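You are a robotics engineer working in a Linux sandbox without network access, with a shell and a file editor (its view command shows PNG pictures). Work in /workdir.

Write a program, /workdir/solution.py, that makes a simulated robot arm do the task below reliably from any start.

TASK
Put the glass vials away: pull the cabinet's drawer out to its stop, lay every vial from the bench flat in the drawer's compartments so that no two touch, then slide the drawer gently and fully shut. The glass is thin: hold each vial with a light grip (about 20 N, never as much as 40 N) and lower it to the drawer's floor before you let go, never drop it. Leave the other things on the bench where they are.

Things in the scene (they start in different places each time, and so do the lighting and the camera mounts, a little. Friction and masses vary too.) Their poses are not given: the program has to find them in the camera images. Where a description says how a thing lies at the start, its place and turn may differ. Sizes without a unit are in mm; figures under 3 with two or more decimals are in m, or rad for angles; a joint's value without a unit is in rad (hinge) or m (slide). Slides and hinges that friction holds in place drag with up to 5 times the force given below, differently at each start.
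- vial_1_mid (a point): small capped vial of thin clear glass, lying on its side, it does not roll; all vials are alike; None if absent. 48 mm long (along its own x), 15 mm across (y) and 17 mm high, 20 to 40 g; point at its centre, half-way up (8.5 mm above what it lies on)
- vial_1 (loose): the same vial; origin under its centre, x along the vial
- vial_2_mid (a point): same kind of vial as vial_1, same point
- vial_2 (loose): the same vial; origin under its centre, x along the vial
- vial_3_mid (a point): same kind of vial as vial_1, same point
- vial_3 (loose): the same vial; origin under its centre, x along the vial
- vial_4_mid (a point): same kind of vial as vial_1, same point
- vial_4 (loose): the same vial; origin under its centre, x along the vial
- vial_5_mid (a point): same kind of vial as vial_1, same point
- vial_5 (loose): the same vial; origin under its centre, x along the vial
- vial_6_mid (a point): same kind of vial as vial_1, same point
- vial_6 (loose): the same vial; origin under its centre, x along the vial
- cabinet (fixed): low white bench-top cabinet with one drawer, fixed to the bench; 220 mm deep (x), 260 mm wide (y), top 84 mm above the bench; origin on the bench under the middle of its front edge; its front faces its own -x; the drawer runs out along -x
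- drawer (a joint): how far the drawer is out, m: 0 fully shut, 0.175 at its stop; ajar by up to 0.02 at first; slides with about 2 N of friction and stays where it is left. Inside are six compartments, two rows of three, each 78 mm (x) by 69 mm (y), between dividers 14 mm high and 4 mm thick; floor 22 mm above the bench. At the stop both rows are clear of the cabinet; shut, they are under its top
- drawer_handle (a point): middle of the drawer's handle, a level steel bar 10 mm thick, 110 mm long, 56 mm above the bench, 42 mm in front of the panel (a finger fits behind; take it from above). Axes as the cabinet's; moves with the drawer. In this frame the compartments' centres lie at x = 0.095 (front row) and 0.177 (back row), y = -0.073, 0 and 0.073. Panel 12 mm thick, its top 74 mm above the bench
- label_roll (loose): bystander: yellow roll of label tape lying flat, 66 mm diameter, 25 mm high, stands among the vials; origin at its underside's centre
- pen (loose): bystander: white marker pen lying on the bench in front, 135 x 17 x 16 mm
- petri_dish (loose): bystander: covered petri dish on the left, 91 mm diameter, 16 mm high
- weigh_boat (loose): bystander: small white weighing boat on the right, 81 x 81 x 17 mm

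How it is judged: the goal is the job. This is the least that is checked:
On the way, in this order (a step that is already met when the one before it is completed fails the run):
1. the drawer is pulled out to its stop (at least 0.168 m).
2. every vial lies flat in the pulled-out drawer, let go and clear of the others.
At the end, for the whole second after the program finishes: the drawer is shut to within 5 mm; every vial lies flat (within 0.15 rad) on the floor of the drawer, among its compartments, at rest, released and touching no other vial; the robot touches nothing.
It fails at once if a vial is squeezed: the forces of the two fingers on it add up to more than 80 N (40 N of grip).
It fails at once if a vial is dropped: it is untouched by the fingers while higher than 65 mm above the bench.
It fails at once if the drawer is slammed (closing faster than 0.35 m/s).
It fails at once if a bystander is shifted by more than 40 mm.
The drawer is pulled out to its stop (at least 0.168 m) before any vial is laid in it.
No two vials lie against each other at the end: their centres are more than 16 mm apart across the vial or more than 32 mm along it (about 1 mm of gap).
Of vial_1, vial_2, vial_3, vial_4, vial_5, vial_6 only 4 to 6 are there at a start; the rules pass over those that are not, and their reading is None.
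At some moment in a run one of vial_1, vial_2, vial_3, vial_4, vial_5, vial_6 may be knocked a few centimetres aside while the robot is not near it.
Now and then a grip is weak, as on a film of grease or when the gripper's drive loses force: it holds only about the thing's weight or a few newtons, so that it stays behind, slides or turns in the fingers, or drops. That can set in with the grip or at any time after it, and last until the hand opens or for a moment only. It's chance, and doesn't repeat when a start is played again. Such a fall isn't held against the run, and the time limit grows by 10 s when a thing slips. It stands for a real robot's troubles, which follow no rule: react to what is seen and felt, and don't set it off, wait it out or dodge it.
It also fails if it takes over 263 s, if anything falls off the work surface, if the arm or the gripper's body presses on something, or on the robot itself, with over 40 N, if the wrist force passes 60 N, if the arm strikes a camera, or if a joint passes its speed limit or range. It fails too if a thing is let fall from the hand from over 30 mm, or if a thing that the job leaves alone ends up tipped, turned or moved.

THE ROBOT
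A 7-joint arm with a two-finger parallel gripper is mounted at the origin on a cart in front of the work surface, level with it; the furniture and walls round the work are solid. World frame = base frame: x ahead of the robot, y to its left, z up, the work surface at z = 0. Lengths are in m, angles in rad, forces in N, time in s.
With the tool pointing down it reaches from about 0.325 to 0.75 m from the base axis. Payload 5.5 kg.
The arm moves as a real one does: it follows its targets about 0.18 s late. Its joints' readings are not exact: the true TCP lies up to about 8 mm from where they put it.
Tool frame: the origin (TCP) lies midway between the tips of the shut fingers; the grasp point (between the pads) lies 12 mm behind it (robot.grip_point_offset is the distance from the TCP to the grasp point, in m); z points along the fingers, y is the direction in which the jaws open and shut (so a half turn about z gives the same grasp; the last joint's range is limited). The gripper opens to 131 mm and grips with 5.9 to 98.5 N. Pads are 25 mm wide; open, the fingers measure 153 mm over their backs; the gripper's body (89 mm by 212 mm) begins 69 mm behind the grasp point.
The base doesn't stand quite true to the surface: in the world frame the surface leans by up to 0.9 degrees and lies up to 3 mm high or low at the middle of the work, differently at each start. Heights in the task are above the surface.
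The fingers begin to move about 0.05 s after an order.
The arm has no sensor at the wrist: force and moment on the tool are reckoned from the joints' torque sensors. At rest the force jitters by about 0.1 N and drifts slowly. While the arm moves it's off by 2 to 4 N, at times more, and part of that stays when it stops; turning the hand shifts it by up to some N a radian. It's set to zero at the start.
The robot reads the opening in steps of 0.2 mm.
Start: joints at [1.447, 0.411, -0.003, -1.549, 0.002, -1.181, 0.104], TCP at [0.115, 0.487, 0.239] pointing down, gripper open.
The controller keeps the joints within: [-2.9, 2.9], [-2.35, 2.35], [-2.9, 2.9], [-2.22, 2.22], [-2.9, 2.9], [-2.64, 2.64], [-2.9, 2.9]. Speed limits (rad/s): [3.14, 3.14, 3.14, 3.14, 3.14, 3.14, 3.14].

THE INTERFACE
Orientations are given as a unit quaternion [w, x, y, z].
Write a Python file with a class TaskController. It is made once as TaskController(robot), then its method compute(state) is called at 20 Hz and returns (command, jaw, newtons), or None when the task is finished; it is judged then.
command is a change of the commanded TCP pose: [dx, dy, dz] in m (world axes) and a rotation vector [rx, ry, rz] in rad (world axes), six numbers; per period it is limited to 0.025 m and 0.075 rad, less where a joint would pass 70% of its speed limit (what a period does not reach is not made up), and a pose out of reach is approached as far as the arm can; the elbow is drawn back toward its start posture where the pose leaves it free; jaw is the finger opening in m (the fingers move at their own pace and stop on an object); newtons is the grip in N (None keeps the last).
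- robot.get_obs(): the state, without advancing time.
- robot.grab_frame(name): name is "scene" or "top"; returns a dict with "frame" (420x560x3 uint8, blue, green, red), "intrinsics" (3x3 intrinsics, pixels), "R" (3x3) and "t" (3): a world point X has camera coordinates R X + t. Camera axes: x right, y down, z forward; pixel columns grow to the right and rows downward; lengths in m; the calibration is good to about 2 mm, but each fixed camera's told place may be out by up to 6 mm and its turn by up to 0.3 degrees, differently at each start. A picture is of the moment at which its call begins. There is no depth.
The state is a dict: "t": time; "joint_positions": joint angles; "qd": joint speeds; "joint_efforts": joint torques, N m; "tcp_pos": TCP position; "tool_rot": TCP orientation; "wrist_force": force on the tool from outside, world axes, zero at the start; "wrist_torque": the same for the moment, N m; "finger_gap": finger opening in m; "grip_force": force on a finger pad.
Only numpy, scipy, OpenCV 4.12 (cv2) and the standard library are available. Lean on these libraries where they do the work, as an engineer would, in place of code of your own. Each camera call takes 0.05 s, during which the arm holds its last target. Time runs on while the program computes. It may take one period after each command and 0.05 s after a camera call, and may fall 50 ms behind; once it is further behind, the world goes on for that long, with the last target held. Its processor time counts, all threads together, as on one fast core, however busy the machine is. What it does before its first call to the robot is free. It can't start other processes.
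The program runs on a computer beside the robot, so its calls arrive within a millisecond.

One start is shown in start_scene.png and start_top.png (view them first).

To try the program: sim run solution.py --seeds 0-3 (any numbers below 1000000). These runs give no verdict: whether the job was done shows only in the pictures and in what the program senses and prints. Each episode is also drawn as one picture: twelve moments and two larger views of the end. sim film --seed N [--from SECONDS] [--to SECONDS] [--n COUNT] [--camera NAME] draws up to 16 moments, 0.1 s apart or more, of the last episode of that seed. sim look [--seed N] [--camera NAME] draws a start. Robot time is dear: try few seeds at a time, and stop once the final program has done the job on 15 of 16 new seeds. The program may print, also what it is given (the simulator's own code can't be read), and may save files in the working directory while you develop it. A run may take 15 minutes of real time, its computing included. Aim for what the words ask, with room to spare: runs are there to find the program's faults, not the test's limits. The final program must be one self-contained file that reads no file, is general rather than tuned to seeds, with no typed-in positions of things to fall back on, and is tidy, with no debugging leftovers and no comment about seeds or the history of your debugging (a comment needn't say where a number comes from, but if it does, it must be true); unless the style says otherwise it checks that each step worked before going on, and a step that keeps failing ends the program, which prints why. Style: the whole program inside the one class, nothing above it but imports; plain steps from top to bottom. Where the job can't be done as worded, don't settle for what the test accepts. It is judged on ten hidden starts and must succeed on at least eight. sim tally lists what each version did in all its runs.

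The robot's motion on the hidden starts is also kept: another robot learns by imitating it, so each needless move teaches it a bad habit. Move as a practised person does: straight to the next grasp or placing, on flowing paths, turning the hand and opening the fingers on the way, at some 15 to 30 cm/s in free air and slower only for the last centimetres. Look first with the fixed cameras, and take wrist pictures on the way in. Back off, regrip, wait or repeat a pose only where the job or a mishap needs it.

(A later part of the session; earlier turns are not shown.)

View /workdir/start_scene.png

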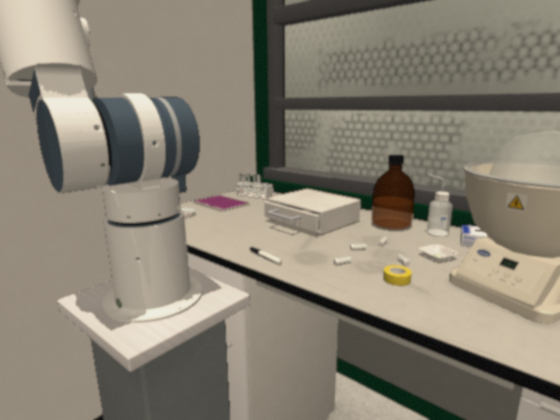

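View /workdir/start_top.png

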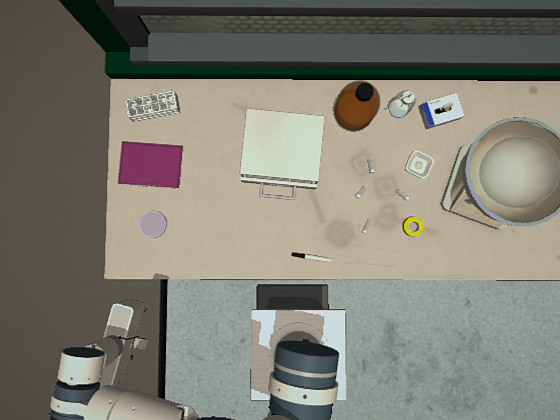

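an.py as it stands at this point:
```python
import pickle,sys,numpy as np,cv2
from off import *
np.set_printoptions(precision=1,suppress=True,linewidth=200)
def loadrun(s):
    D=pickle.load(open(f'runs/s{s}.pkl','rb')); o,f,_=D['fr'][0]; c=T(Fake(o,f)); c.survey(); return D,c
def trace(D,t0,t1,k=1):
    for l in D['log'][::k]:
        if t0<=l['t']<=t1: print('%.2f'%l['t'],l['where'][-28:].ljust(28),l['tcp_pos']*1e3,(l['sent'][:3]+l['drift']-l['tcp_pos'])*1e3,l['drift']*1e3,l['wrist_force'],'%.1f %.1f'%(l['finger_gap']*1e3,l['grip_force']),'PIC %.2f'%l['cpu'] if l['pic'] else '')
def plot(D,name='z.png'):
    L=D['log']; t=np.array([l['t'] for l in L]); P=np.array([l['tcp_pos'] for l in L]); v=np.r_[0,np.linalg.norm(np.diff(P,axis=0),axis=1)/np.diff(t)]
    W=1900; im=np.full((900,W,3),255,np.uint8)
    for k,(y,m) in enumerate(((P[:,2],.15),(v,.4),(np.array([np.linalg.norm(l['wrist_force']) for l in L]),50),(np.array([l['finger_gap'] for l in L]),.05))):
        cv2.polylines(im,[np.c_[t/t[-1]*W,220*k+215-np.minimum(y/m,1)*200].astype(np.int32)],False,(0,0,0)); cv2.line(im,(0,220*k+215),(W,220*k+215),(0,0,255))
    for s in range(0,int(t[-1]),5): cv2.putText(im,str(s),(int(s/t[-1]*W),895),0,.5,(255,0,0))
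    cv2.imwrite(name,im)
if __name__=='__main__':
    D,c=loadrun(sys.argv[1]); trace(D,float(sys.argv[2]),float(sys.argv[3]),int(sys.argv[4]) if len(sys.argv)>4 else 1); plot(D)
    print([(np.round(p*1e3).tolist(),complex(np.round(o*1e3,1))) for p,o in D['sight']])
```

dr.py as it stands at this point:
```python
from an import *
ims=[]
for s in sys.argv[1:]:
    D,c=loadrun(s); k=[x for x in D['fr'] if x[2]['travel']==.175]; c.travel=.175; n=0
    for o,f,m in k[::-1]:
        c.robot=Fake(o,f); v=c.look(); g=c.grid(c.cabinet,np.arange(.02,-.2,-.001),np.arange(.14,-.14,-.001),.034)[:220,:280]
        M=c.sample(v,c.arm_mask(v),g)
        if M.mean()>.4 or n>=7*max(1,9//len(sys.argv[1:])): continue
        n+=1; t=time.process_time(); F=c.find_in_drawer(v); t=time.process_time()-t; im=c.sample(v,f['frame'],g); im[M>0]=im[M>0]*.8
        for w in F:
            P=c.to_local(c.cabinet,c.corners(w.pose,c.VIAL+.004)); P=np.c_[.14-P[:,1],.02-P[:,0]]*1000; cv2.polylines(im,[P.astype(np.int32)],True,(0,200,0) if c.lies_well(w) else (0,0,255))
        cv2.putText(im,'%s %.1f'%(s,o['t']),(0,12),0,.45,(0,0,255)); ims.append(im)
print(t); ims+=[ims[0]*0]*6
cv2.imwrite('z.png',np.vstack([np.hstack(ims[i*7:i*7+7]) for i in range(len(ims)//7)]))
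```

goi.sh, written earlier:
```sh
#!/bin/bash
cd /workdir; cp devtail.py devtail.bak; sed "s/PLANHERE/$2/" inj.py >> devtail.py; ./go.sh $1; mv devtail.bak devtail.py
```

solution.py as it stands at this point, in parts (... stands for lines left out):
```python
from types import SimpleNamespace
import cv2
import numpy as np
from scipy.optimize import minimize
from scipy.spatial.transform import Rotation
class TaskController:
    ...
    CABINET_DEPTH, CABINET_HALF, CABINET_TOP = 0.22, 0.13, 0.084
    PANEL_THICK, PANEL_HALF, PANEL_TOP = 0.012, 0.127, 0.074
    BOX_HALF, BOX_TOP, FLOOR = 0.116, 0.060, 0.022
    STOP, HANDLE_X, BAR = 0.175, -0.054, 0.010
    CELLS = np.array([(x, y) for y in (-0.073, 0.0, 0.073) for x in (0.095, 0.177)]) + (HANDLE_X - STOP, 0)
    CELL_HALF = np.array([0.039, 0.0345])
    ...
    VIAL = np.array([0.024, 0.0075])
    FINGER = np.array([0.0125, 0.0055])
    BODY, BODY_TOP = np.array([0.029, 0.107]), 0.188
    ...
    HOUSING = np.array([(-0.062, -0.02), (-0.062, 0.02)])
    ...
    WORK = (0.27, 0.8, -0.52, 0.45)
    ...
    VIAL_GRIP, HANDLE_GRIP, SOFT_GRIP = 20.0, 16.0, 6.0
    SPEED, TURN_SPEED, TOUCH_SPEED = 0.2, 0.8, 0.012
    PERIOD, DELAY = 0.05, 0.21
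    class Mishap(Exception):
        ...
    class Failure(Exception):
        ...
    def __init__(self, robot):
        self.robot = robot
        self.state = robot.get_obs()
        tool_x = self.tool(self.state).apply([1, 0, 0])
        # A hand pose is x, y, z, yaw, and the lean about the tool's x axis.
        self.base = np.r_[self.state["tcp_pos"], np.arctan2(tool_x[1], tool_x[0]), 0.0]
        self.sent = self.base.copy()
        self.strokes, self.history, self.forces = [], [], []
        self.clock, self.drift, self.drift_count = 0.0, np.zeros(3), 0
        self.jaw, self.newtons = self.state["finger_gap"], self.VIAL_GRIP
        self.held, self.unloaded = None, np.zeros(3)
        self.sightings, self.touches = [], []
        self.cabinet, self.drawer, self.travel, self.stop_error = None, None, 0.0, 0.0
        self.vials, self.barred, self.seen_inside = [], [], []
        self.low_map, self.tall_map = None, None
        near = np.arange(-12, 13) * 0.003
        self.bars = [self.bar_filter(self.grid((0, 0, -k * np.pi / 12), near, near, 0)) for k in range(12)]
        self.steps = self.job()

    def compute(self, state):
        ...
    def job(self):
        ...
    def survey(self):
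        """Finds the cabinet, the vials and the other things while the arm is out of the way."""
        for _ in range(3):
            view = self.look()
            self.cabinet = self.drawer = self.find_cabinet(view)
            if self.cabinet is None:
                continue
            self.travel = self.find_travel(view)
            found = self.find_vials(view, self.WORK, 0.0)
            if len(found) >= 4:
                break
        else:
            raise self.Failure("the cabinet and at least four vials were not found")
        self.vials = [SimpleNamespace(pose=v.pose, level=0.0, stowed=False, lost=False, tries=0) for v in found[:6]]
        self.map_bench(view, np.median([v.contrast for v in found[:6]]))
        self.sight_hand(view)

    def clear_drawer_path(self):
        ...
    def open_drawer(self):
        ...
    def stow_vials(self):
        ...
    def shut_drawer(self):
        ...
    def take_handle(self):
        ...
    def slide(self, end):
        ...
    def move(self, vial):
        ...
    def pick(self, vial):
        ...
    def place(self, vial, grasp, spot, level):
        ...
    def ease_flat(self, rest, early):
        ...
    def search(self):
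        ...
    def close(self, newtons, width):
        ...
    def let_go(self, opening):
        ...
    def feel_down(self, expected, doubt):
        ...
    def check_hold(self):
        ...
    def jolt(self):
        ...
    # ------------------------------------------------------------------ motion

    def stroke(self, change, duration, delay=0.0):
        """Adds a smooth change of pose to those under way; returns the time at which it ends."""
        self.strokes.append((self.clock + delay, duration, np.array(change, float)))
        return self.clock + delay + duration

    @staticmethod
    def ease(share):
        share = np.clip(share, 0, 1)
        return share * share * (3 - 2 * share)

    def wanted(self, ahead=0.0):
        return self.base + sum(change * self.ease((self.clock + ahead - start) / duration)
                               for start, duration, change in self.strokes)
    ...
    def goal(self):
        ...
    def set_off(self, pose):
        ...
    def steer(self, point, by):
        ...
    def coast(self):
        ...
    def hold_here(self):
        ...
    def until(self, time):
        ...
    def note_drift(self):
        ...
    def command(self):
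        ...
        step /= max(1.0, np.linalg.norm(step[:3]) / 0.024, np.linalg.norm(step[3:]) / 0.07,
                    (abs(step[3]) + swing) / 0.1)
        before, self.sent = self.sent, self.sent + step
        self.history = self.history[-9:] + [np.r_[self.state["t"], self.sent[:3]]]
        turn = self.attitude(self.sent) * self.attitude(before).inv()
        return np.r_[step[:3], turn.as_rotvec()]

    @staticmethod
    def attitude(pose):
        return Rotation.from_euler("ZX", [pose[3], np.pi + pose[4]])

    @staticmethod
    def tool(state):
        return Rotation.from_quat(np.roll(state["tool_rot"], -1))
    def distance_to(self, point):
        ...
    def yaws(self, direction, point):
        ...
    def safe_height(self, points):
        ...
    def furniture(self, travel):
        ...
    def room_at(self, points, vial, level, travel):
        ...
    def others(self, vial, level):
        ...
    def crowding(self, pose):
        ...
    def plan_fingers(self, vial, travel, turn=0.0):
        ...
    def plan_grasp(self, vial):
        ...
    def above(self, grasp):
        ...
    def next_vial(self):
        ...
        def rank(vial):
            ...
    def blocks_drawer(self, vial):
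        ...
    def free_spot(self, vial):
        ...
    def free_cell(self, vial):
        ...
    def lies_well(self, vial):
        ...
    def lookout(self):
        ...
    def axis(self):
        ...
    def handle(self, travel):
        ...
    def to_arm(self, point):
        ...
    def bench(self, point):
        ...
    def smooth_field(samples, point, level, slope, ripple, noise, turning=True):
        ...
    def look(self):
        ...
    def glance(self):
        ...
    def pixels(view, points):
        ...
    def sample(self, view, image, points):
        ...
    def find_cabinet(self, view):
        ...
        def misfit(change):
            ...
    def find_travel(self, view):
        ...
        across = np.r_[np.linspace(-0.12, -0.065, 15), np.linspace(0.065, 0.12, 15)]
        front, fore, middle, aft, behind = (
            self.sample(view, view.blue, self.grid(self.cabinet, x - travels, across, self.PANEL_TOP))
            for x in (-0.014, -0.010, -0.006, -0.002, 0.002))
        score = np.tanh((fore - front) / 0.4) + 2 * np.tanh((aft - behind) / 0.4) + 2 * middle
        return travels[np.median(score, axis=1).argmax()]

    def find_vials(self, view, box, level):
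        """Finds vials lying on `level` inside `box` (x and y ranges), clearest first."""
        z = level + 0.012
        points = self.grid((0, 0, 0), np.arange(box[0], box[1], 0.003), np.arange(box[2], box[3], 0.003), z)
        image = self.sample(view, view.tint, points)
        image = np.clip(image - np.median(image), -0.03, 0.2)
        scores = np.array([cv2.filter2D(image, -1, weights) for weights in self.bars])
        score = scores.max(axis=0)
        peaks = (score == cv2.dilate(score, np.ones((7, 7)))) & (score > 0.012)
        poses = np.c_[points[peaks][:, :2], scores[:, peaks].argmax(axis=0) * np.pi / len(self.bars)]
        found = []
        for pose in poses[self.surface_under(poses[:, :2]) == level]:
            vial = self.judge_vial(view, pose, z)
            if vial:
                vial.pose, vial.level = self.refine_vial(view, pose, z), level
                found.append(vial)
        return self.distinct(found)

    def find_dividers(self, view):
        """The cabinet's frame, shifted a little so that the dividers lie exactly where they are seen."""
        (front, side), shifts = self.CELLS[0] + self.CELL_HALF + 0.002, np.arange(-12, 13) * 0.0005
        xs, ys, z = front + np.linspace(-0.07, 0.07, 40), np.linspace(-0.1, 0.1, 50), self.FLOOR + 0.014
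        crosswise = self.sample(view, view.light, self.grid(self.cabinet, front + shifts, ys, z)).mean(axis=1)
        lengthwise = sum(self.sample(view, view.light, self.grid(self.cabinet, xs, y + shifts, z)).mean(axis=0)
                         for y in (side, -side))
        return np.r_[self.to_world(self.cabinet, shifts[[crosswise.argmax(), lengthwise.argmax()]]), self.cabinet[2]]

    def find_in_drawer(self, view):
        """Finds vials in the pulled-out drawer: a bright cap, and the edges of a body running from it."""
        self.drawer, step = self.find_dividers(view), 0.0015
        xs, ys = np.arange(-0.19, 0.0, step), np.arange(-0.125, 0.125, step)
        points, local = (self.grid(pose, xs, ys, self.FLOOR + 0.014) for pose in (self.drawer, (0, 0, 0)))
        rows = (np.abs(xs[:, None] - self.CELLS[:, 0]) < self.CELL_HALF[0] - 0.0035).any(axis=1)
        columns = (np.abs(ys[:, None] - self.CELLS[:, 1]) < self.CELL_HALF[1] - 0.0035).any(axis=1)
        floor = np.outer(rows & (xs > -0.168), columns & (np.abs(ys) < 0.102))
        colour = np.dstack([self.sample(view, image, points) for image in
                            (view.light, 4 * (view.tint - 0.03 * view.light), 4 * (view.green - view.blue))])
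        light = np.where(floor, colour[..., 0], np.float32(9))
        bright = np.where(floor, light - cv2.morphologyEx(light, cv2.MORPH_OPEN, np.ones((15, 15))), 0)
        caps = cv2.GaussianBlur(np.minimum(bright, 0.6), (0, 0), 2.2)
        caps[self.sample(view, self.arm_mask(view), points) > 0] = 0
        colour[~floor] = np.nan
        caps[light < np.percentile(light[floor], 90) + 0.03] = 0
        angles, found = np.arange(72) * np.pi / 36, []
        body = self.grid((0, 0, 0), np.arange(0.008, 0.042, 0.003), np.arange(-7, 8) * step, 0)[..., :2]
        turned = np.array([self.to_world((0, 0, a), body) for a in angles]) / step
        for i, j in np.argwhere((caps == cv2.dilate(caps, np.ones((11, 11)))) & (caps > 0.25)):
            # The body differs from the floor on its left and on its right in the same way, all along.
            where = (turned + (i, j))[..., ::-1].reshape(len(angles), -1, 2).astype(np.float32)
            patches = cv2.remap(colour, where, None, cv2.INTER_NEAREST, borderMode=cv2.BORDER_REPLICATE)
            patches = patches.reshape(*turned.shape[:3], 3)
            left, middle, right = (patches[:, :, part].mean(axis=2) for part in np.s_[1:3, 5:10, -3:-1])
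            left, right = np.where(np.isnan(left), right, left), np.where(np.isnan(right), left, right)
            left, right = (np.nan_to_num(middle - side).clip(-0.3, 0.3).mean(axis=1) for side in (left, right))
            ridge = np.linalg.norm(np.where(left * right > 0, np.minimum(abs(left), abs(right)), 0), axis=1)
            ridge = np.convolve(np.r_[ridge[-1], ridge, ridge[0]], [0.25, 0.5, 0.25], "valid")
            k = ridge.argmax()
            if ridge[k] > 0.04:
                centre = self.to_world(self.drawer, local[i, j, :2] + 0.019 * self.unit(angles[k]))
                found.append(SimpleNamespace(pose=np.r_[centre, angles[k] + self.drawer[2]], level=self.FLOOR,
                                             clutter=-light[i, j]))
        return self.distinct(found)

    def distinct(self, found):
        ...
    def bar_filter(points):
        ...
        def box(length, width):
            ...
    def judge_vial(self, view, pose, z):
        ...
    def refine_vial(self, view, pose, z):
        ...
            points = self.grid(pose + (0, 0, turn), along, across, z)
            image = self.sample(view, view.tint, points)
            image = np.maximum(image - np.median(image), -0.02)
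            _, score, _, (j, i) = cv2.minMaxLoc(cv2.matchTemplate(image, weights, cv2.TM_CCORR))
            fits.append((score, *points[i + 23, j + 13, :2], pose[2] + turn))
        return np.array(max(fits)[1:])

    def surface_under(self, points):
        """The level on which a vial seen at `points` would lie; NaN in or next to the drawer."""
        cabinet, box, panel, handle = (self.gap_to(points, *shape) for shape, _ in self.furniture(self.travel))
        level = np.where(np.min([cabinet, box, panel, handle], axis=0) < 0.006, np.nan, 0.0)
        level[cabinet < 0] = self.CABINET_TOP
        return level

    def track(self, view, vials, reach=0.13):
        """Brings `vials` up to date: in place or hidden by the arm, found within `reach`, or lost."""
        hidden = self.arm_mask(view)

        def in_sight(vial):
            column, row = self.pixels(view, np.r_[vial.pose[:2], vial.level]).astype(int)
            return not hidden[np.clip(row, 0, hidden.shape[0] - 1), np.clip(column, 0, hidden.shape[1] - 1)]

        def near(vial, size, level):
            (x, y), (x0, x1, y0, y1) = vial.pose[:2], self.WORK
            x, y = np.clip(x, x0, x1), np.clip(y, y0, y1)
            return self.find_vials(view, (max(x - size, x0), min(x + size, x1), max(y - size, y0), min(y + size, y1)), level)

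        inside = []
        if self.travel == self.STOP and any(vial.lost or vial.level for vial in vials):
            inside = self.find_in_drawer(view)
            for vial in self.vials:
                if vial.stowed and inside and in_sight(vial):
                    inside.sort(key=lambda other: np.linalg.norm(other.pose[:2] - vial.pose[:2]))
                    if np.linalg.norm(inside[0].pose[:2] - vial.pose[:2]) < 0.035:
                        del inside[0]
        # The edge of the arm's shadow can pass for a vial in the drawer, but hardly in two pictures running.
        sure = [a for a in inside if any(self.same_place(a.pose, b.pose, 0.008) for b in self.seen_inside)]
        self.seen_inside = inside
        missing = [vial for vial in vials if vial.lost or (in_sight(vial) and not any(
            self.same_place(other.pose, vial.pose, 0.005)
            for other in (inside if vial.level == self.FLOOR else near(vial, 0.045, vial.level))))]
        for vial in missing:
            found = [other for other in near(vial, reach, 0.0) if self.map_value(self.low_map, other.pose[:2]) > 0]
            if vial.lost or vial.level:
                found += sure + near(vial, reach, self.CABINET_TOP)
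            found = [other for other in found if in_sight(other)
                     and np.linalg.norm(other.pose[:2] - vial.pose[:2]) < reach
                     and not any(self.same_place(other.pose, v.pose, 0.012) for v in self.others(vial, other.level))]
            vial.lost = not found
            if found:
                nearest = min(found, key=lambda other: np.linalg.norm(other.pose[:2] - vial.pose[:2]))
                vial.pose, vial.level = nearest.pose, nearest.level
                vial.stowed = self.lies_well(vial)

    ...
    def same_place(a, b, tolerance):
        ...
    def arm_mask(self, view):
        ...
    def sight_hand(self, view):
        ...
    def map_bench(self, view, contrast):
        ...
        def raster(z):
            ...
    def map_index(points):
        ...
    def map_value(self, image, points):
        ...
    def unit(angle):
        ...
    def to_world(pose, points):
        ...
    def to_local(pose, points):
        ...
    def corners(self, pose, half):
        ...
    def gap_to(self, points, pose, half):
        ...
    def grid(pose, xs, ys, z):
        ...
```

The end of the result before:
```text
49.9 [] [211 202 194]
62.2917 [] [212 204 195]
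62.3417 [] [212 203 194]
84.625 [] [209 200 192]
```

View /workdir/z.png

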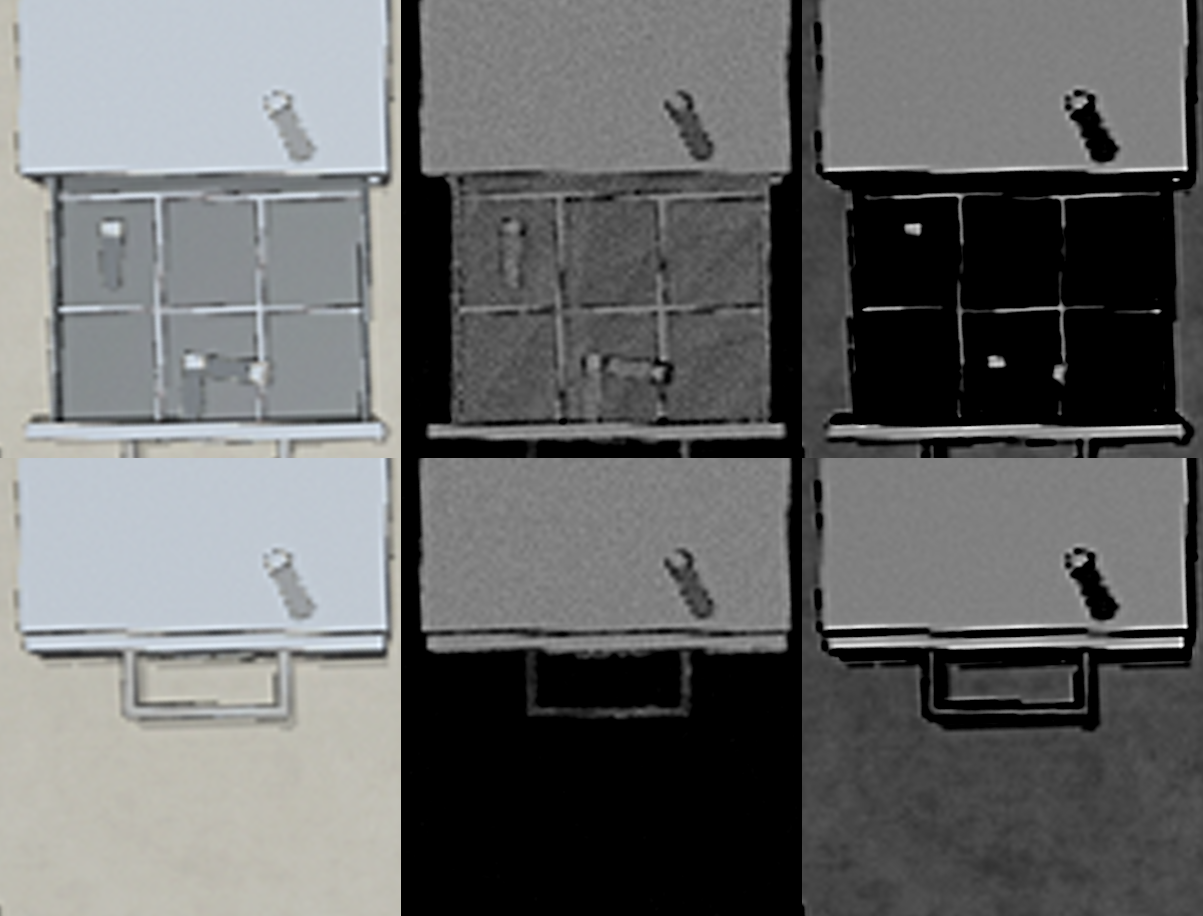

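```bash
cd /workdir && cp solution.py v9.py && python3 - <<'P'
s=open('solution.py').read()
def rep(a,b,n=1):
    global s
    assert s.count(a)==n,(a,s.count(a))
    s=s.replace(a,b)
rep("self.find_vials(view, self.WORK, 0.0)","self.find_vials(view, self.WORK)")
rep('''    def find_vials(self, view, box, level):
        """Finds vials lying on `level` inside `box` (x and y ranges), clearest first."""
        z = level + 0.012
''','''    def find_vials(self, view, box):
        """Finds vials lying on the bench inside `box` (x and y ranges), clearest first."""
        z = 0.012
''')
rep('''        found = []
        for pose in poses[self.surface_under(poses[:, :2]) == level]:
''','''        gaps = np.min([self.gap_to(poses[:, :2], *shape) for shape, _ in self.furniture(self.travel)], axis=0)
        found = []
        for pose in poses[gaps >= 0.006]:
''')
rep("self.refine_vial(view, pose, z), level","self.refine_vial(view, pose, z), 0.0")
a=s.index("    def surface_under"); b=s.index("    def track(")
s=s[:a]+s[b:]
rep('''    def find_dividers(''','''    def find_on_cabinet(self, view):
        """Finds vials that have fallen on the cabinet, as vial-sized marks on its plain top."""
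        points = self.grid(self.cabinet, np.arange(0.002, 0.21, 0.002), np.arange(-0.124, 0.125, 0.002), self.CABINET_TOP + 0.01)
        light = self.sample(view, view.light, points)
        marks = (np.abs(light - np.median(light)) > 0.07).astype(np.uint8)
        marks = cv2.morphologyEx(cv2.morphologyEx(marks, cv2.MORPH_CLOSE, np.ones((3, 3))), cv2.MORPH_OPEN, np.ones((4, 4)))
        found = []
        for outline in cv2.findContours(marks, cv2.RETR_EXTERNAL, cv2.CHAIN_APPROX_NONE)[0]:
            centre, turn, sides = cv2.minAreaRect(points[outline[:, 0, 1], outline[:, 0, 0], :2].astype(np.float32))
        return found

    def find_dividers(''')
rep('''            centre, turn, sides = cv2.minAreaRect(points[outline[:, 0, 1], outline[:, 0, 0], :2].astype(np.float32))
''','''            centre, sides, turn = cv2.minAreaRect(points[outline[:, 0, 1], outline[:, 0, 0], :2].astype(np.float32))
            if 0.008 < min(sides) < 0.028 and 0.032 < max(sides) < 0.062:
                pose = np.r_[centre, np.radians(turn + 90 * np.argmax(sides))]
                found.append(SimpleNamespace(pose=pose, level=self.CABINET_TOP))
''')
rep('''        def near(vial, size, level):
            (x, y), (x0, x1, y0, y1) = vial.pose[:2], self.WORK
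            x, y = np.clip(x, x0, x1), np.clip(y, y0, y1)
            return self.find_vials(view, (max(x - size, x0), min(x + size, x1), max(y - size, y0), min(y + size, y1)), level)

        inside = []
        if self.travel == self.STOP and any(vial.lost or vial.level for vial in vials):
            inside = self.find_in_drawer(view)
            for vial in self.vials:
                if vial.stowed and inside and in_sight(vial):
                    inside.sort(key=lambda other: np.linalg.norm(other.pose[:2] - vial.pose[:2]))
                    if np.linalg.norm(inside[0].pose[:2] - vial.pose[:2]) < 0.035:
                        del inside[0]
        # The edge of the arm's shadow can pass for a vial in the drawer, but hardly in two pictures running.
        sure = [a for a in inside if any(self.same_place(a.pose, b.pose, 0.008) for b in self.seen_inside)]
        self.seen_inside = inside
        missing = [vial for vial in vials if vial.lost or (in_sight(vial) and not any(
            self.same_place(other.pose, vial.pose, 0.005)
            for other in (inside if vial.level == self.FLOOR else near(vial, 0.045, vial.level))))]
        for vial in missing:
            found = [other for other in near(vial, reach, 0.0) if self.map_value(self.low_map, other.pose[:2]) > 0]
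            if vial.lost or vial.level:
                found += sure + near(vial, reach, self.CABINET_TOP)
''','''        def near(vial, size):
            (x, y), (x0, x1, y0, y1) = vial.pose[:2], self.WORK
            x, y = np.clip(x, x0, x1), np.clip(y, y0, y1)
            return self.find_vials(view, (max(x - size, x0), min(x + size, x1), max(y - size, y0), min(y + size, y1)))

        # The edge of the arm's shadow can pass for a fallen vial, but hardly in two pictures running.
        fallen = self.find_fallen(view, in_sight) if any(vial.lost or vial.level for vial in vials) else []
        sure = [a for a in fallen if any(self.same_place(a.pose, b.pose, 0.008) for b in self.fallen)]
        self.fallen = fallen
        missing = [vial for vial in vials if vial.lost or (not vial.level and in_sight(vial) and not any(
            self.same_place(other.pose, vial.pose, 0.005) for other in near(vial, 0.045)))]
        for vial in missing:
            found = [other for other in near(vial, reach) if self.map_value(self.low_map, other.pose[:2]) > 0]
            if vial.lost:
                found += sure
''')
rep("if any(vial.lost or vial.level for vial in vials) else []","if any(vial.lost for vial in vials) else []")
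rep("self.vials, self.barred, self.seen_inside = ","self.vials, self.barred, self.fallen = ")
rep('''    @staticmethod
    def same_place(''','''    def find_fallen(self, view, in_sight):
        """The vials seen on the cabinet or in the drawer, but for those already stowed."""
        inside = self.find_in_drawer(view) if self.travel == self.STOP else []
        for vial in self.vials:
            if vial.stowed and inside and in_sight(vial):
                inside.sort(key=lambda other: np.linalg.norm(other.pose[:2] - vial.pose[:2]))
                change = inside[0].pose - vial.pose
                if np.linalg.norm(change[:2]) + 0.03 * abs(np.sin(change[2])) < 0.04:
                    del inside[0]
        return inside + self.find_on_cabinet(view)

    @staticmethod
    def same_place(''')
rep('''        floor = np.outer(rows & (xs > -0.168), columns & (np.abs(ys) < 0.102))
''','''        inside = np.outer((xs > -0.168) & (xs < -0.016), np.abs(ys) < 0.102)
        floor = inside & np.outer(rows, columns)
''')
rep('''        light = np.where(floor, colour[..., 0], np.float32(9))
        bright = np.where(floor, light - cv2.morphologyEx(light, cv2.MORPH_OPEN, np.ones((15, 15))), 0)
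''','''        # A divider is too narrow to outlast an opening; a cap that rests on one is not.
        light = np.where(floor, colour[..., 0], cv2.morphologyEx(colour[..., 0], cv2.MORPH_OPEN, np.ones((6, 6))))
        light[~inside] = 9
        bright = np.where(inside, light - cv2.morphologyEx(light, cv2.MORPH_OPEN, np.ones((15, 15))), 0)
''')
open('solution.py','w').write(s)
P
export OMP_NUM_THREADS=1; ls runs; cat > fp.py <<'P'
from an import *
ims=[];tot=0
for s in sys.argv[1:]:
    D,c=loadrun(s); c.travel=.175
    for o,f,m in D['fr']:
        if m['travel']!=.175: continue
        c.robot=Fake(o,f); v=c.look(); g=c.grid(c.cabinet,np.arange(.06,-.2,-.001),np.arange(.14,-.14,-.001),.034)[:260,:280]
        AM=c.arm_mask(v); M=c.sample(v,AM,g)
        if M.mean()>.5: continue
        vis=lambda p,z: not AM[tuple(c.pixels(v,np.r_[p[:2],z]).astype(int)[::-1])]
        F=[w for w in c.find_in_drawer(v)+c.find_on_cabinet(v) if vis(w.pose,w.level)]; tot+=1
        S=[x['pose'] for x in m['vials'] if x['stowed']]
        bad=[w for w in F if not any(c.same_place(w.pose,p,.012) for p in S)]; miss=[p for p in S if vis(p,.022) and not any(c.same_place(w.pose,p,.012) for w in F)]
        if not bad and not miss or (s=='32' and int(o['t']*10)%3): continue
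        im=c.sample(v,f['frame'],g); im[M>0]=im[M>0]*.8
        for w in F:
            P=c.to_local(c.cabinet,c.corners(w.pose,c.VIAL+.004)); P=np.c_[.14-P[:,1],.06-P[:,0]]*1000; cv2.polylines(im,[P.astype(np.int32)],True,(0,0,255) if any(w is b for b in bad) else (0,200,0))
        cv2.putText(im,'%s %.1f'%(s,o['t']),(0,12),0,.45,(0,0,255)); ims.append(im)
print(tot,len(ims)); ims=ims[:35]; ims+=[ims[0]*0]*6
cv2.imwrite('z.png',np.vstack([np.hstack(ims[i*7:i*7+7]) for i in range(len(ims)//7)]))
P
python3 fp.py 0 6 10 23 25 35 36 37 32
```

View /workdir/z.png

```text
s0.pkl
s10.pkl
s23.pkl
s25.pkl
s32.pkl
s35.pkl
s36.pkl
s37.pkl
s6.pkl
133 22
```

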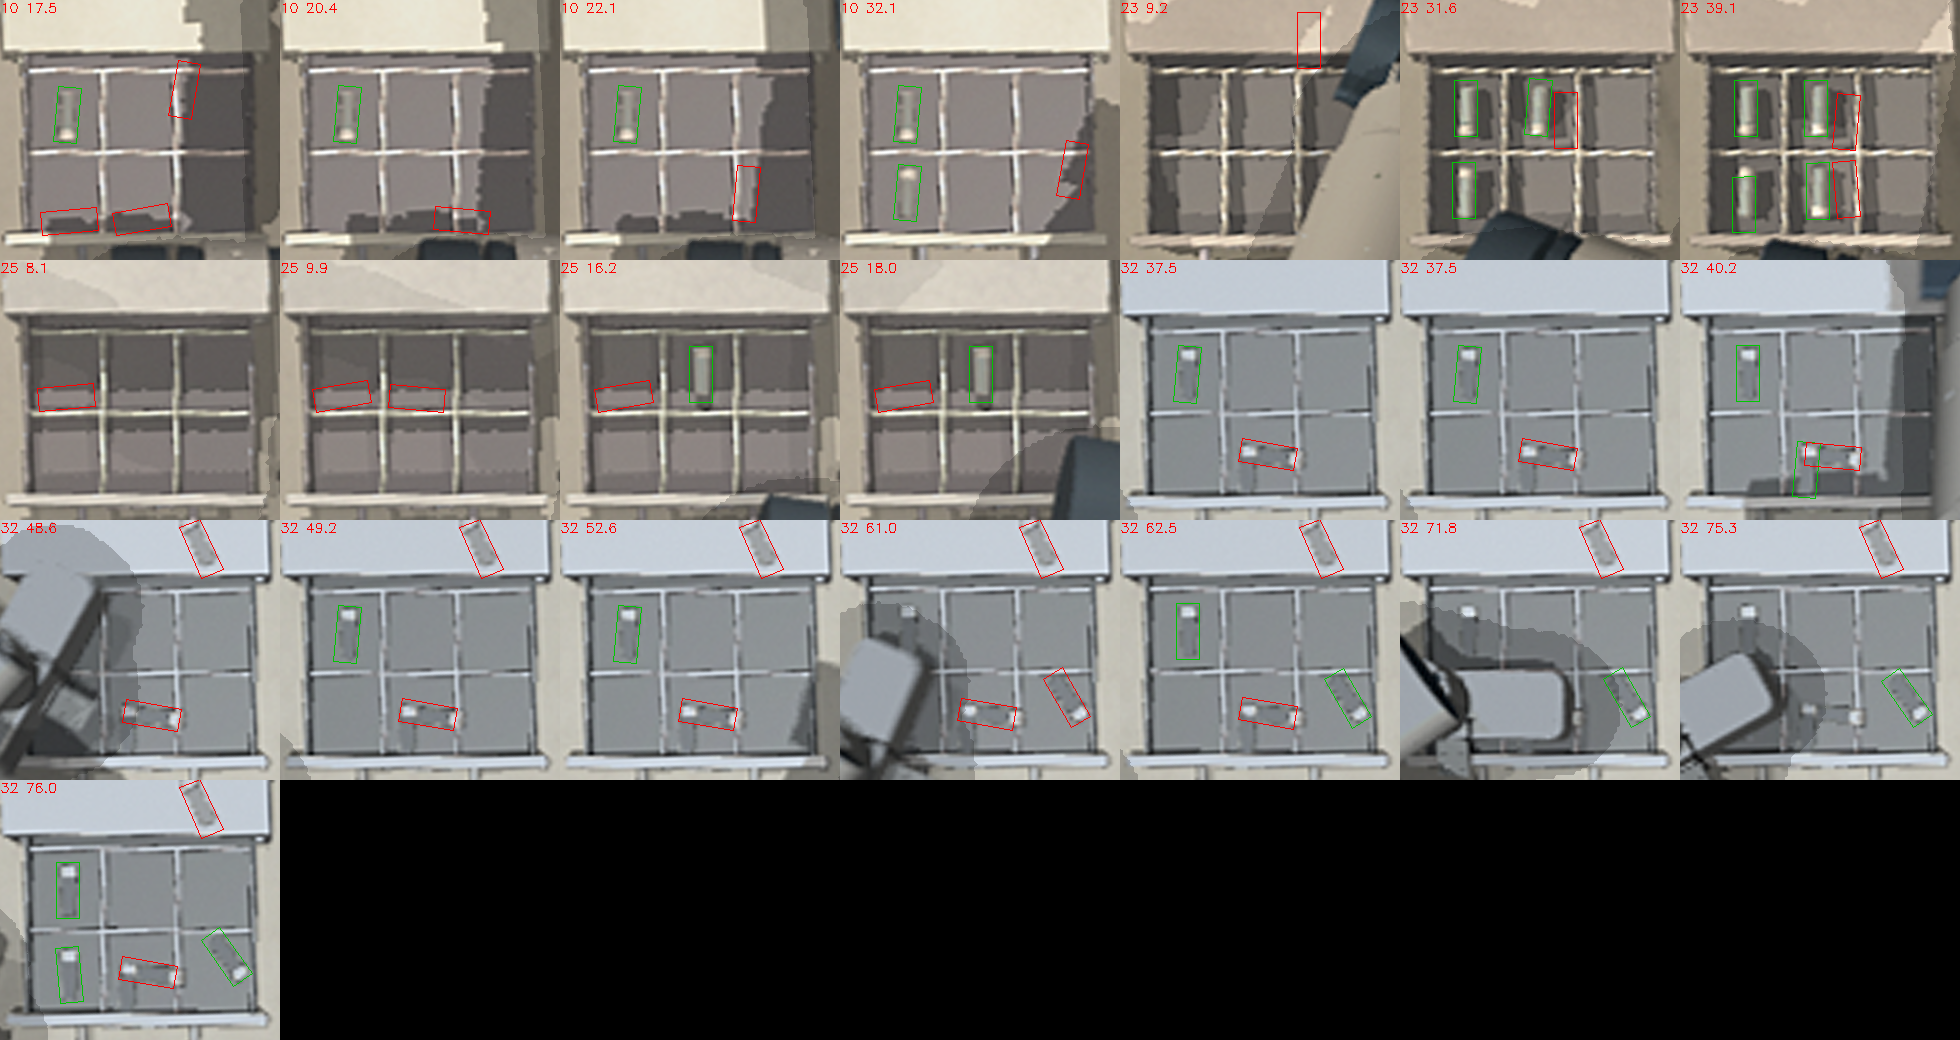

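```bash
cd /workdir && export OMP_NUM_THREADS=1; cp solution.py keep.py; python3 - <<'P'
s=open('solution.py').read()
s=s.replace("clutter=-light[i, j]))","clutter=-light[i, j],f=np.r_[caps[i,j],light[i,j]-np.percentile(light[floor],90),ridge[k],(left[k]+right[k])/2,np.where(left[k]*right[k]>0,np.sign(left[k])*np.minimum(abs(left[k]),abs(right[k])),0),floor[i,j]]))")
open('solution.py','w').write(s)
P
cat > ft.py <<'P'
from an import *
np.set_printoptions(precision=3)
for s in sys.argv[1:]:
    D,c=loadrun(s); c.travel=.175; T_=[]
    for o,f,m in D['fr']:
        if m['travel']!=.175: continue
        c.robot=Fake(o,f); v=c.look(); AM=c.arm_mask(v)
        vis=lambda p,z: not AM[tuple(c.pixels(v,np.r_[p[:2],z]).astype(int)[::-1])]
        S=[x['pose'] for x in m['vials'] if x['stowed']]
        for w in c.find_in_drawer(v):
            if not vis(w.pose,w.level): continue
            if s=='32' or any(c.same_place(w.pose,p,.012) for p in S): T_.append(w.f)
            else: print(s,'  false',w.f)
    if T_: print(s,'min  ',np.min(T_,0),len(T_)); print(s,'med  ',np.median(T_,0))
P
python3 ft.py 0 6 10 23 25 35 36 37 32; cp keep.py solution.py
```

```text
0   false [ 0.438  0.107  0.069  0.095 -0.022 -0.011  0.095 -0.022 -0.011  1.   ]
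0 min   [ 0.432  0.093  0.11  -0.184 -0.074  0.01  -0.139 -0.053  0.     1.   ] 25
0 med   [ 0.476  0.49   0.129  0.196 -0.056  0.069  0.151 -0.02   0.021  1.   ]
6   false [ 0.267  0.062  0.112 -0.127 -0.008 -0.004 -0.122 -0.007 -0.002  1.   ]
6 min   [ 0.312  0.326  0.127  0.002  0.089 -0.171  0.     0.081 -0.164  1.   ] 10
6 med   [ 0.4    0.332  0.156  0.059  0.108 -0.16   0.056  0.101 -0.156  1.   ]
10   false [ 0.25   0.096  0.263 -0.286  0.033 -0.028 -0.286  0.033 -0.028  1.   ]
10   false [ 0.262  0.095  0.133 -0.201  0.036 -0.012 -0.171  0.029 -0.007  1.   ]
10   false [ 0.276  0.046  0.066  0.078 -0.014 -0.003  0.078 -0.014 -0.003  1.   ]
10   false [ 0.278  0.1    0.185 -0.218  0.06  -0.045 -0.218  0.06  -0.045  1.   ]
10   false [ 0.301  0.033  0.185  0.233 -0.032  0.006  0.233 -0.032  0.006  1.   ]
10   false [ 0.343  0.089  0.088 -0.119  0.018 -0.021 -0.113  0.017 -0.019  1.   ]
10 min   [ 0.339  0.111  0.113  0.125 -0.017  0.066  0.074 -0.006  0.035  1.   ] 29
10 med   [0.435 0.422 0.133 0.159 0.076 0.1   0.107 0.072 0.093 1.   ]
23   false [ 0.262  0.031  0.185  0.231 -0.044  0.023  0.231 -0.044  0.023  1.   ]
23   false [ 0.311  0.04   0.205  0.228 -0.039  0.018  0.228 -0.039  0.018  1.   ]
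23   false [ 0.368  0.031  0.184  0.242 -0.054  0.028  0.242 -0.054  0.028  1.   ]
23 min   [ 0.536  0.062  0.228  0.264  0.088 -0.021  0.228  0.021  0.     1.   ] 26
23 med   [0.574 0.423 0.3   0.293 0.198 0.061 0.286 0.177 0.    1.   ]
25   false [ 0.287  0.033  0.082  0.157 -0.014  0.003  0.109 -0.008  0.     1.   ]
25   false [ 0.256  0.036  0.055  0.152 -0.01  -0.006  0.08  -0.006  0.     1.   ]
25   false [ 0.347  0.032  0.099  0.16  -0.     0.017  0.138  0.     0.005  1.   ]
25   false [ 0.259  0.034  0.05   0.147 -0.007  0.005  0.07   0.     0.     1.   ]
25   false [ 0.254  0.031  0.049  0.146 -0.01  -0.001  0.068  0.     0.     1.   ]
25 min   [0.508 0.162 0.21  0.235 0.115 0.059 0.174 0.112 0.007 1.   ] 16
25 med   [0.549 0.399 0.223 0.259 0.134 0.068 0.24  0.131 0.029 1.   ]
35 min   [ 0.255  0.172  0.243  0.101  0.266 -0.212  0.     0.249 -0.205  1.   ] 26
35 med   [ 0.407  0.431  0.269  0.151  0.28  -0.172  0.023  0.272 -0.163  1.   ]
36 min   [ 0.412  0.446  0.359  0.13   0.278 -0.3    0.072  0.274 -0.3    1.   ] 9
36 med   [ 0.45   0.456  0.363  0.132  0.292 -0.299  0.083  0.288 -0.298  1.   ]
37 min   [ 0.347  0.219  0.188  0.093  0.143 -0.205  0.011  0.136 -0.205  1.   ] 24
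37 med   [ 0.447  0.449  0.206  0.112  0.17  -0.187  0.035  0.164 -0.184  1.   ]
32 min   [ 0.254  0.031  0.053 -0.134 -0.044 -0.113 -0.098 -0.015 -0.1    0.   ] 85
32 med   [ 0.449  0.372  0.088  0.029  0.071 -0.091  0.     0.067 -0.081  1.   ]
```

```bash
cd /workdir && export OMP_NUM_THREADS=1; python3 - <<'P'
s=open('solution.py').read()
def rep(a,b,n=1):
    global s
    assert s.count(a)==n,(a,s.count(a))
    s=s.replace(a,b)
rep('''        caps[light < np.percentile(light[floor], 90) + 0.03] = 0
''','''        light -= np.percentile(light[floor], 90)
        caps[light < 0.03] = 0
''')
rep('''            ridge = np.linalg.norm(np.where(left * right > 0, np.minimum(abs(left), abs(right)), 0), axis=1)
''','''            contrast = np.where(left * right > 0, np.minimum(abs(left), abs(right)), 0)
            ridge = np.linalg.norm(contrast, axis=1)
''')
rep('''            if ridge[k] > 0.04:
''','''            # A sunlit strip of floor has neither a cap much brighter than the floor nor the colour of glass.
            if ridge[k] > 0.04 and (light[i, j] > 0.14 or np.linalg.norm(contrast[k, 1:]) > 0.09):
''')
open('solution.py','w').write(s)
P
python3 fp.py 0 6 10 23 25 35 36 37; python3 off.py | tail -3;  ./goi.sh 40 '{1:(-0.095,0.0,0.2,0.036),3:(-0.134,-0.036,1.3,0.036),4:(0.03,-0.06,0.5,0.084),5:(-0.06,-0.100,0.1,0.04)}'
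```

```text
92 2
40 6 0.0130 0.56s [np.complex128(-5.2-9j)] [0, 0, 0, 0, 0, 0] room [11, 11, 11, 11, 11, 11] lean [] 
41 6 0.0175 0.56s [np.complex128(-3.9+0.9j)] [0, 0, 0, 0, 0, 0] room [11, 11, 11, 11, 11, 11] lean [-0.1] 
(2.1579560416315308e-05-0.00023620490046497554j) 0.0038416287416692383 0.004391324010175598
seed 40: ran (66.17 s, 0.17 s of it while the program computed)
  peaks (forces smoothed over 0.04 s; joint_speed as a share of its limit): {'wrist_N': 38.11, 'joint_speed': 0.4}
  printed:
    12.92 INJECTED (-0.095, 0.0, 0.2, 0.036)
    32.02 INJECTED (-0.134, -0.036, 1.3, 0.036)
    38.77 The vial slipped from the fingers.
    55.67 INJECTED (-0.06, -0.1, 0.1, 0.04)
    64.82 Stopped: the hand does not fit where a vial lies
    64.82 /workdir/runs/r1799226595972.pkl stop_error 3.5 touch [2.5, 1.1, -0.2, 1.9, 3.9, 4.0, 0.9, 4.7] sight 10
seed 40 drawn, picture: /workdir/pics/film_59_40.png
1 run
```

```bash
cd /workdir && export OMP_NUM_THREADS=1; cat > st.py <<'P'
from an import *
D,c=loadrun(sys.argv[1]); t0=float(sys.argv[2]) if len(sys.argv)>2 else 0; t1=float(sys.argv[3]) if len(sys.argv)>3 else 999
w=None; E=[]
for l in D['log']:
    k='/'.join(l['where'].split('/')[:4]).replace('/until','').replace('/glance','')
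    if k!=w: E.append((l['t'],'%s %s %.1f'%(k,l['tcp_pos']*1e3,l['finger_gap']*1e3))); w=k
w=None
for o,f,m in D['fr']:
    k=' '.join('%s%s'%(np.round(np.r_[c.to_local(c.cabinet,v['pose'][:2])*1e3,np.degrees(v['pose'][2])%180]).astype(int).tolist(),'S'*v['stowed']+'L'*v['lost']+str(int(v['level']*1e3))) for v in m['vials'])
    if k!=w: E.append((o['t'],'      '+k)); w=k
for t,k in sorted(E):
    if t0<=t<=t1: print('%.1f'%t,k)
P
python3 st.py 40 12; python3 dr.py 40
```

View /workdir/z.png

```text
12.9 stow_vials/move/let_go [507.8 105.2  43.4] 30.1
13.0 stow_vials/move/search [507.9 105.2  43.5] 34.2
13.6       [93, -262, 40]0 [-169, -296, 110]0 [11, -275, 115]0 [-83, 13, 5]L0 [-135, -420, 21]0 [-61, -520, 147]0
15.4       [93, -262, 40]0 [-169, -296, 110]0 [11, -275, 115]0 [-128, 2, 179]S22 [-135, -420, 21]0 [-61, -520, 147]0
15.4 stow_vials/move/pick [381.  296.1 110.9] 38.0
18.4 stow_vials/move/pick/feel_down [ 666.8 -175.5   52.7] 37.0
20.1 stow_vials/move/pick [ 666.5 -175.5    1.1] 37.0
20.2 stow_vials/move/pick/close [ 666.6 -175.5    1.1] 37.0
20.4 stow_vials/move/place/place [ 667.1 -176.3    1. ] 14.8
24.6       [-52, 73, 174]S22 [-169, -296, 110]0 [11, -275, 115]0 [-128, 2, 179]S22 [-135, -420, 21]0 [-30, -570, 157]0
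24.6 stow_vials/move/pick [559.  177.6  21.8] 24.4
27.0 stow_vials/move/pick/feel_down [ 586.3 -178.9   55.1] 37.0
28.4 stow_vials/move/pick [ 584.2 -181.2    1.9] 37.0
28.5 stow_vials/move/pick/close [ 584.2 -181.2    1.8] 37.0
28.7 stow_vials/move/place [ 582.  -182.8    1.8] 14.8
32.0 stow_vials/move/let_go [465.5  73.2  42.7] 30.1
32.1 stow_vials/move/search [465.6  73.2  42.8] 34.2
32.7       [-52, 73, 174]S22 [-169, -296, 110]0 [-122, -23, 68]L0 [-128, 2, 179]S22 [-135, -420, 21]0 [-30, -570, 157]0
34.0       [-52, 73, 174]S22 [-169, -296, 110]0 [-131, -34, 69]22 [-128, 2, 179]S22 [-135, -420, 21]0 [-30, -570, 157]0
34.0 stow_vials/move/pick [381.8 295.7 110. ] 38.0
36.7 stow_vials/move/pick/feel_down [ 404.4 -185.2   56.1] 37.0
38.0 stow_vials/move/pick [ 402.2 -184.7    3.9] 37.0
38.1 stow_vials/move/pick/close [ 402.2 -184.7    3.9] 37.0
38.4 stow_vials/move/place [ 399.6 -183.9    4.1] 14.8
38.8 stow_vials/move/let_go [ 401.8 -183.1   31.7] 3.6
39.0 stow_vials/move/search [ 409.1 -177.7   72.1] 23.2
39.6       [-52, 73, 174]S22 [-159, -285, 23]L0 [-131, -34, 69]22 [-128, 2, 179]S22 [-135, -420, 21]0 [-30, -570, 157]0
40.2       [-52, 73, 174]S22 [-173, -296, 108]0 [-131, -34, 69]22 [-128, 2, 179]S22 [-135, -420, 21]0 [-30, -570, 157]0
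40.2 stow_vials/move/pick [404.9  42.6 110.9] 27.0
42.2 stow_vials/move/pick/feel_down [ 399.  -185.6   62.2] 37.0
43.5 stow_vials/move/pick [ 398.7 -185.6    4. ] 37.0
43.6 stow_vials/move/pick/close [ 398.7 -185.6    3.9] 37.0
43.9 stow_vials/move/place/place [ 397.1 -184.6    4. ] 14.8
47.5       [-52, 73, 174]S22 [-134, 73, 174]S22 [-131, -34, 69]22 [-128, 2, 179]S22 [-135, -420, 21]0 [-30, -570, 157]0
47.5 stow_vials/move/pick [478.6 184.2  22.8] 24.6
50.5 stow_vials/move/pick/feel_down [ 424.2 -312.6   58.6] 37.0
51.8 stow_vials/move/pick [ 422.7 -310.2    4.7] 37.0
51.9 stow_vials/move/pick/close [ 422.7 -310.2    4.7] 36.8
52.1 stow_vials/move/place [ 423.5 -310.3    5.2] 14.8
55.7 stow_vials/move/let_go [533.5   0.8  45.9] 30.1
55.8 stow_vials/move/search [533.4   0.8  45.7] 34.2
56.4       [-52, 73, 174]S22 [-134, 73, 174]S22 [-131, -34, 69]22 [-128, 2, 179]S22 [-47, -88, 180]L0 [-30, -570, 157]0
57.7       [-52, 73, 174]S22 [-134, 73, 174]S22 [-131, -34, 69]22 [-128, 2, 179]S22 [-56, -94, 4]S22 [-30, -570, 157]0
57.7 stow_vials/move/pick [392.6 279.6 112.7] 38.0
59.2 stow_vials/move/pick/feel_down [471.5  77.   87.1] 27.0
60.4 stow_vials/move/pick [469.7  74.9  37.2] 27.0
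60.5 stow_vials/move/pick/close [471.5  74.7  36.9] 27.0
60.7 stow_vials/move/place/place [467.7  75.4  37.3] 14.8
64.8       [-52, 73, 174]S22 [-134, 73, 174]S22 [-52, 0, 174]S22 [-128, 2, 179]S22 [-56, -94, 4]S22 [-30, -570, 157]0
64.8  [553.3 104.9  22.1] 24.4
0.023124287999999993
```

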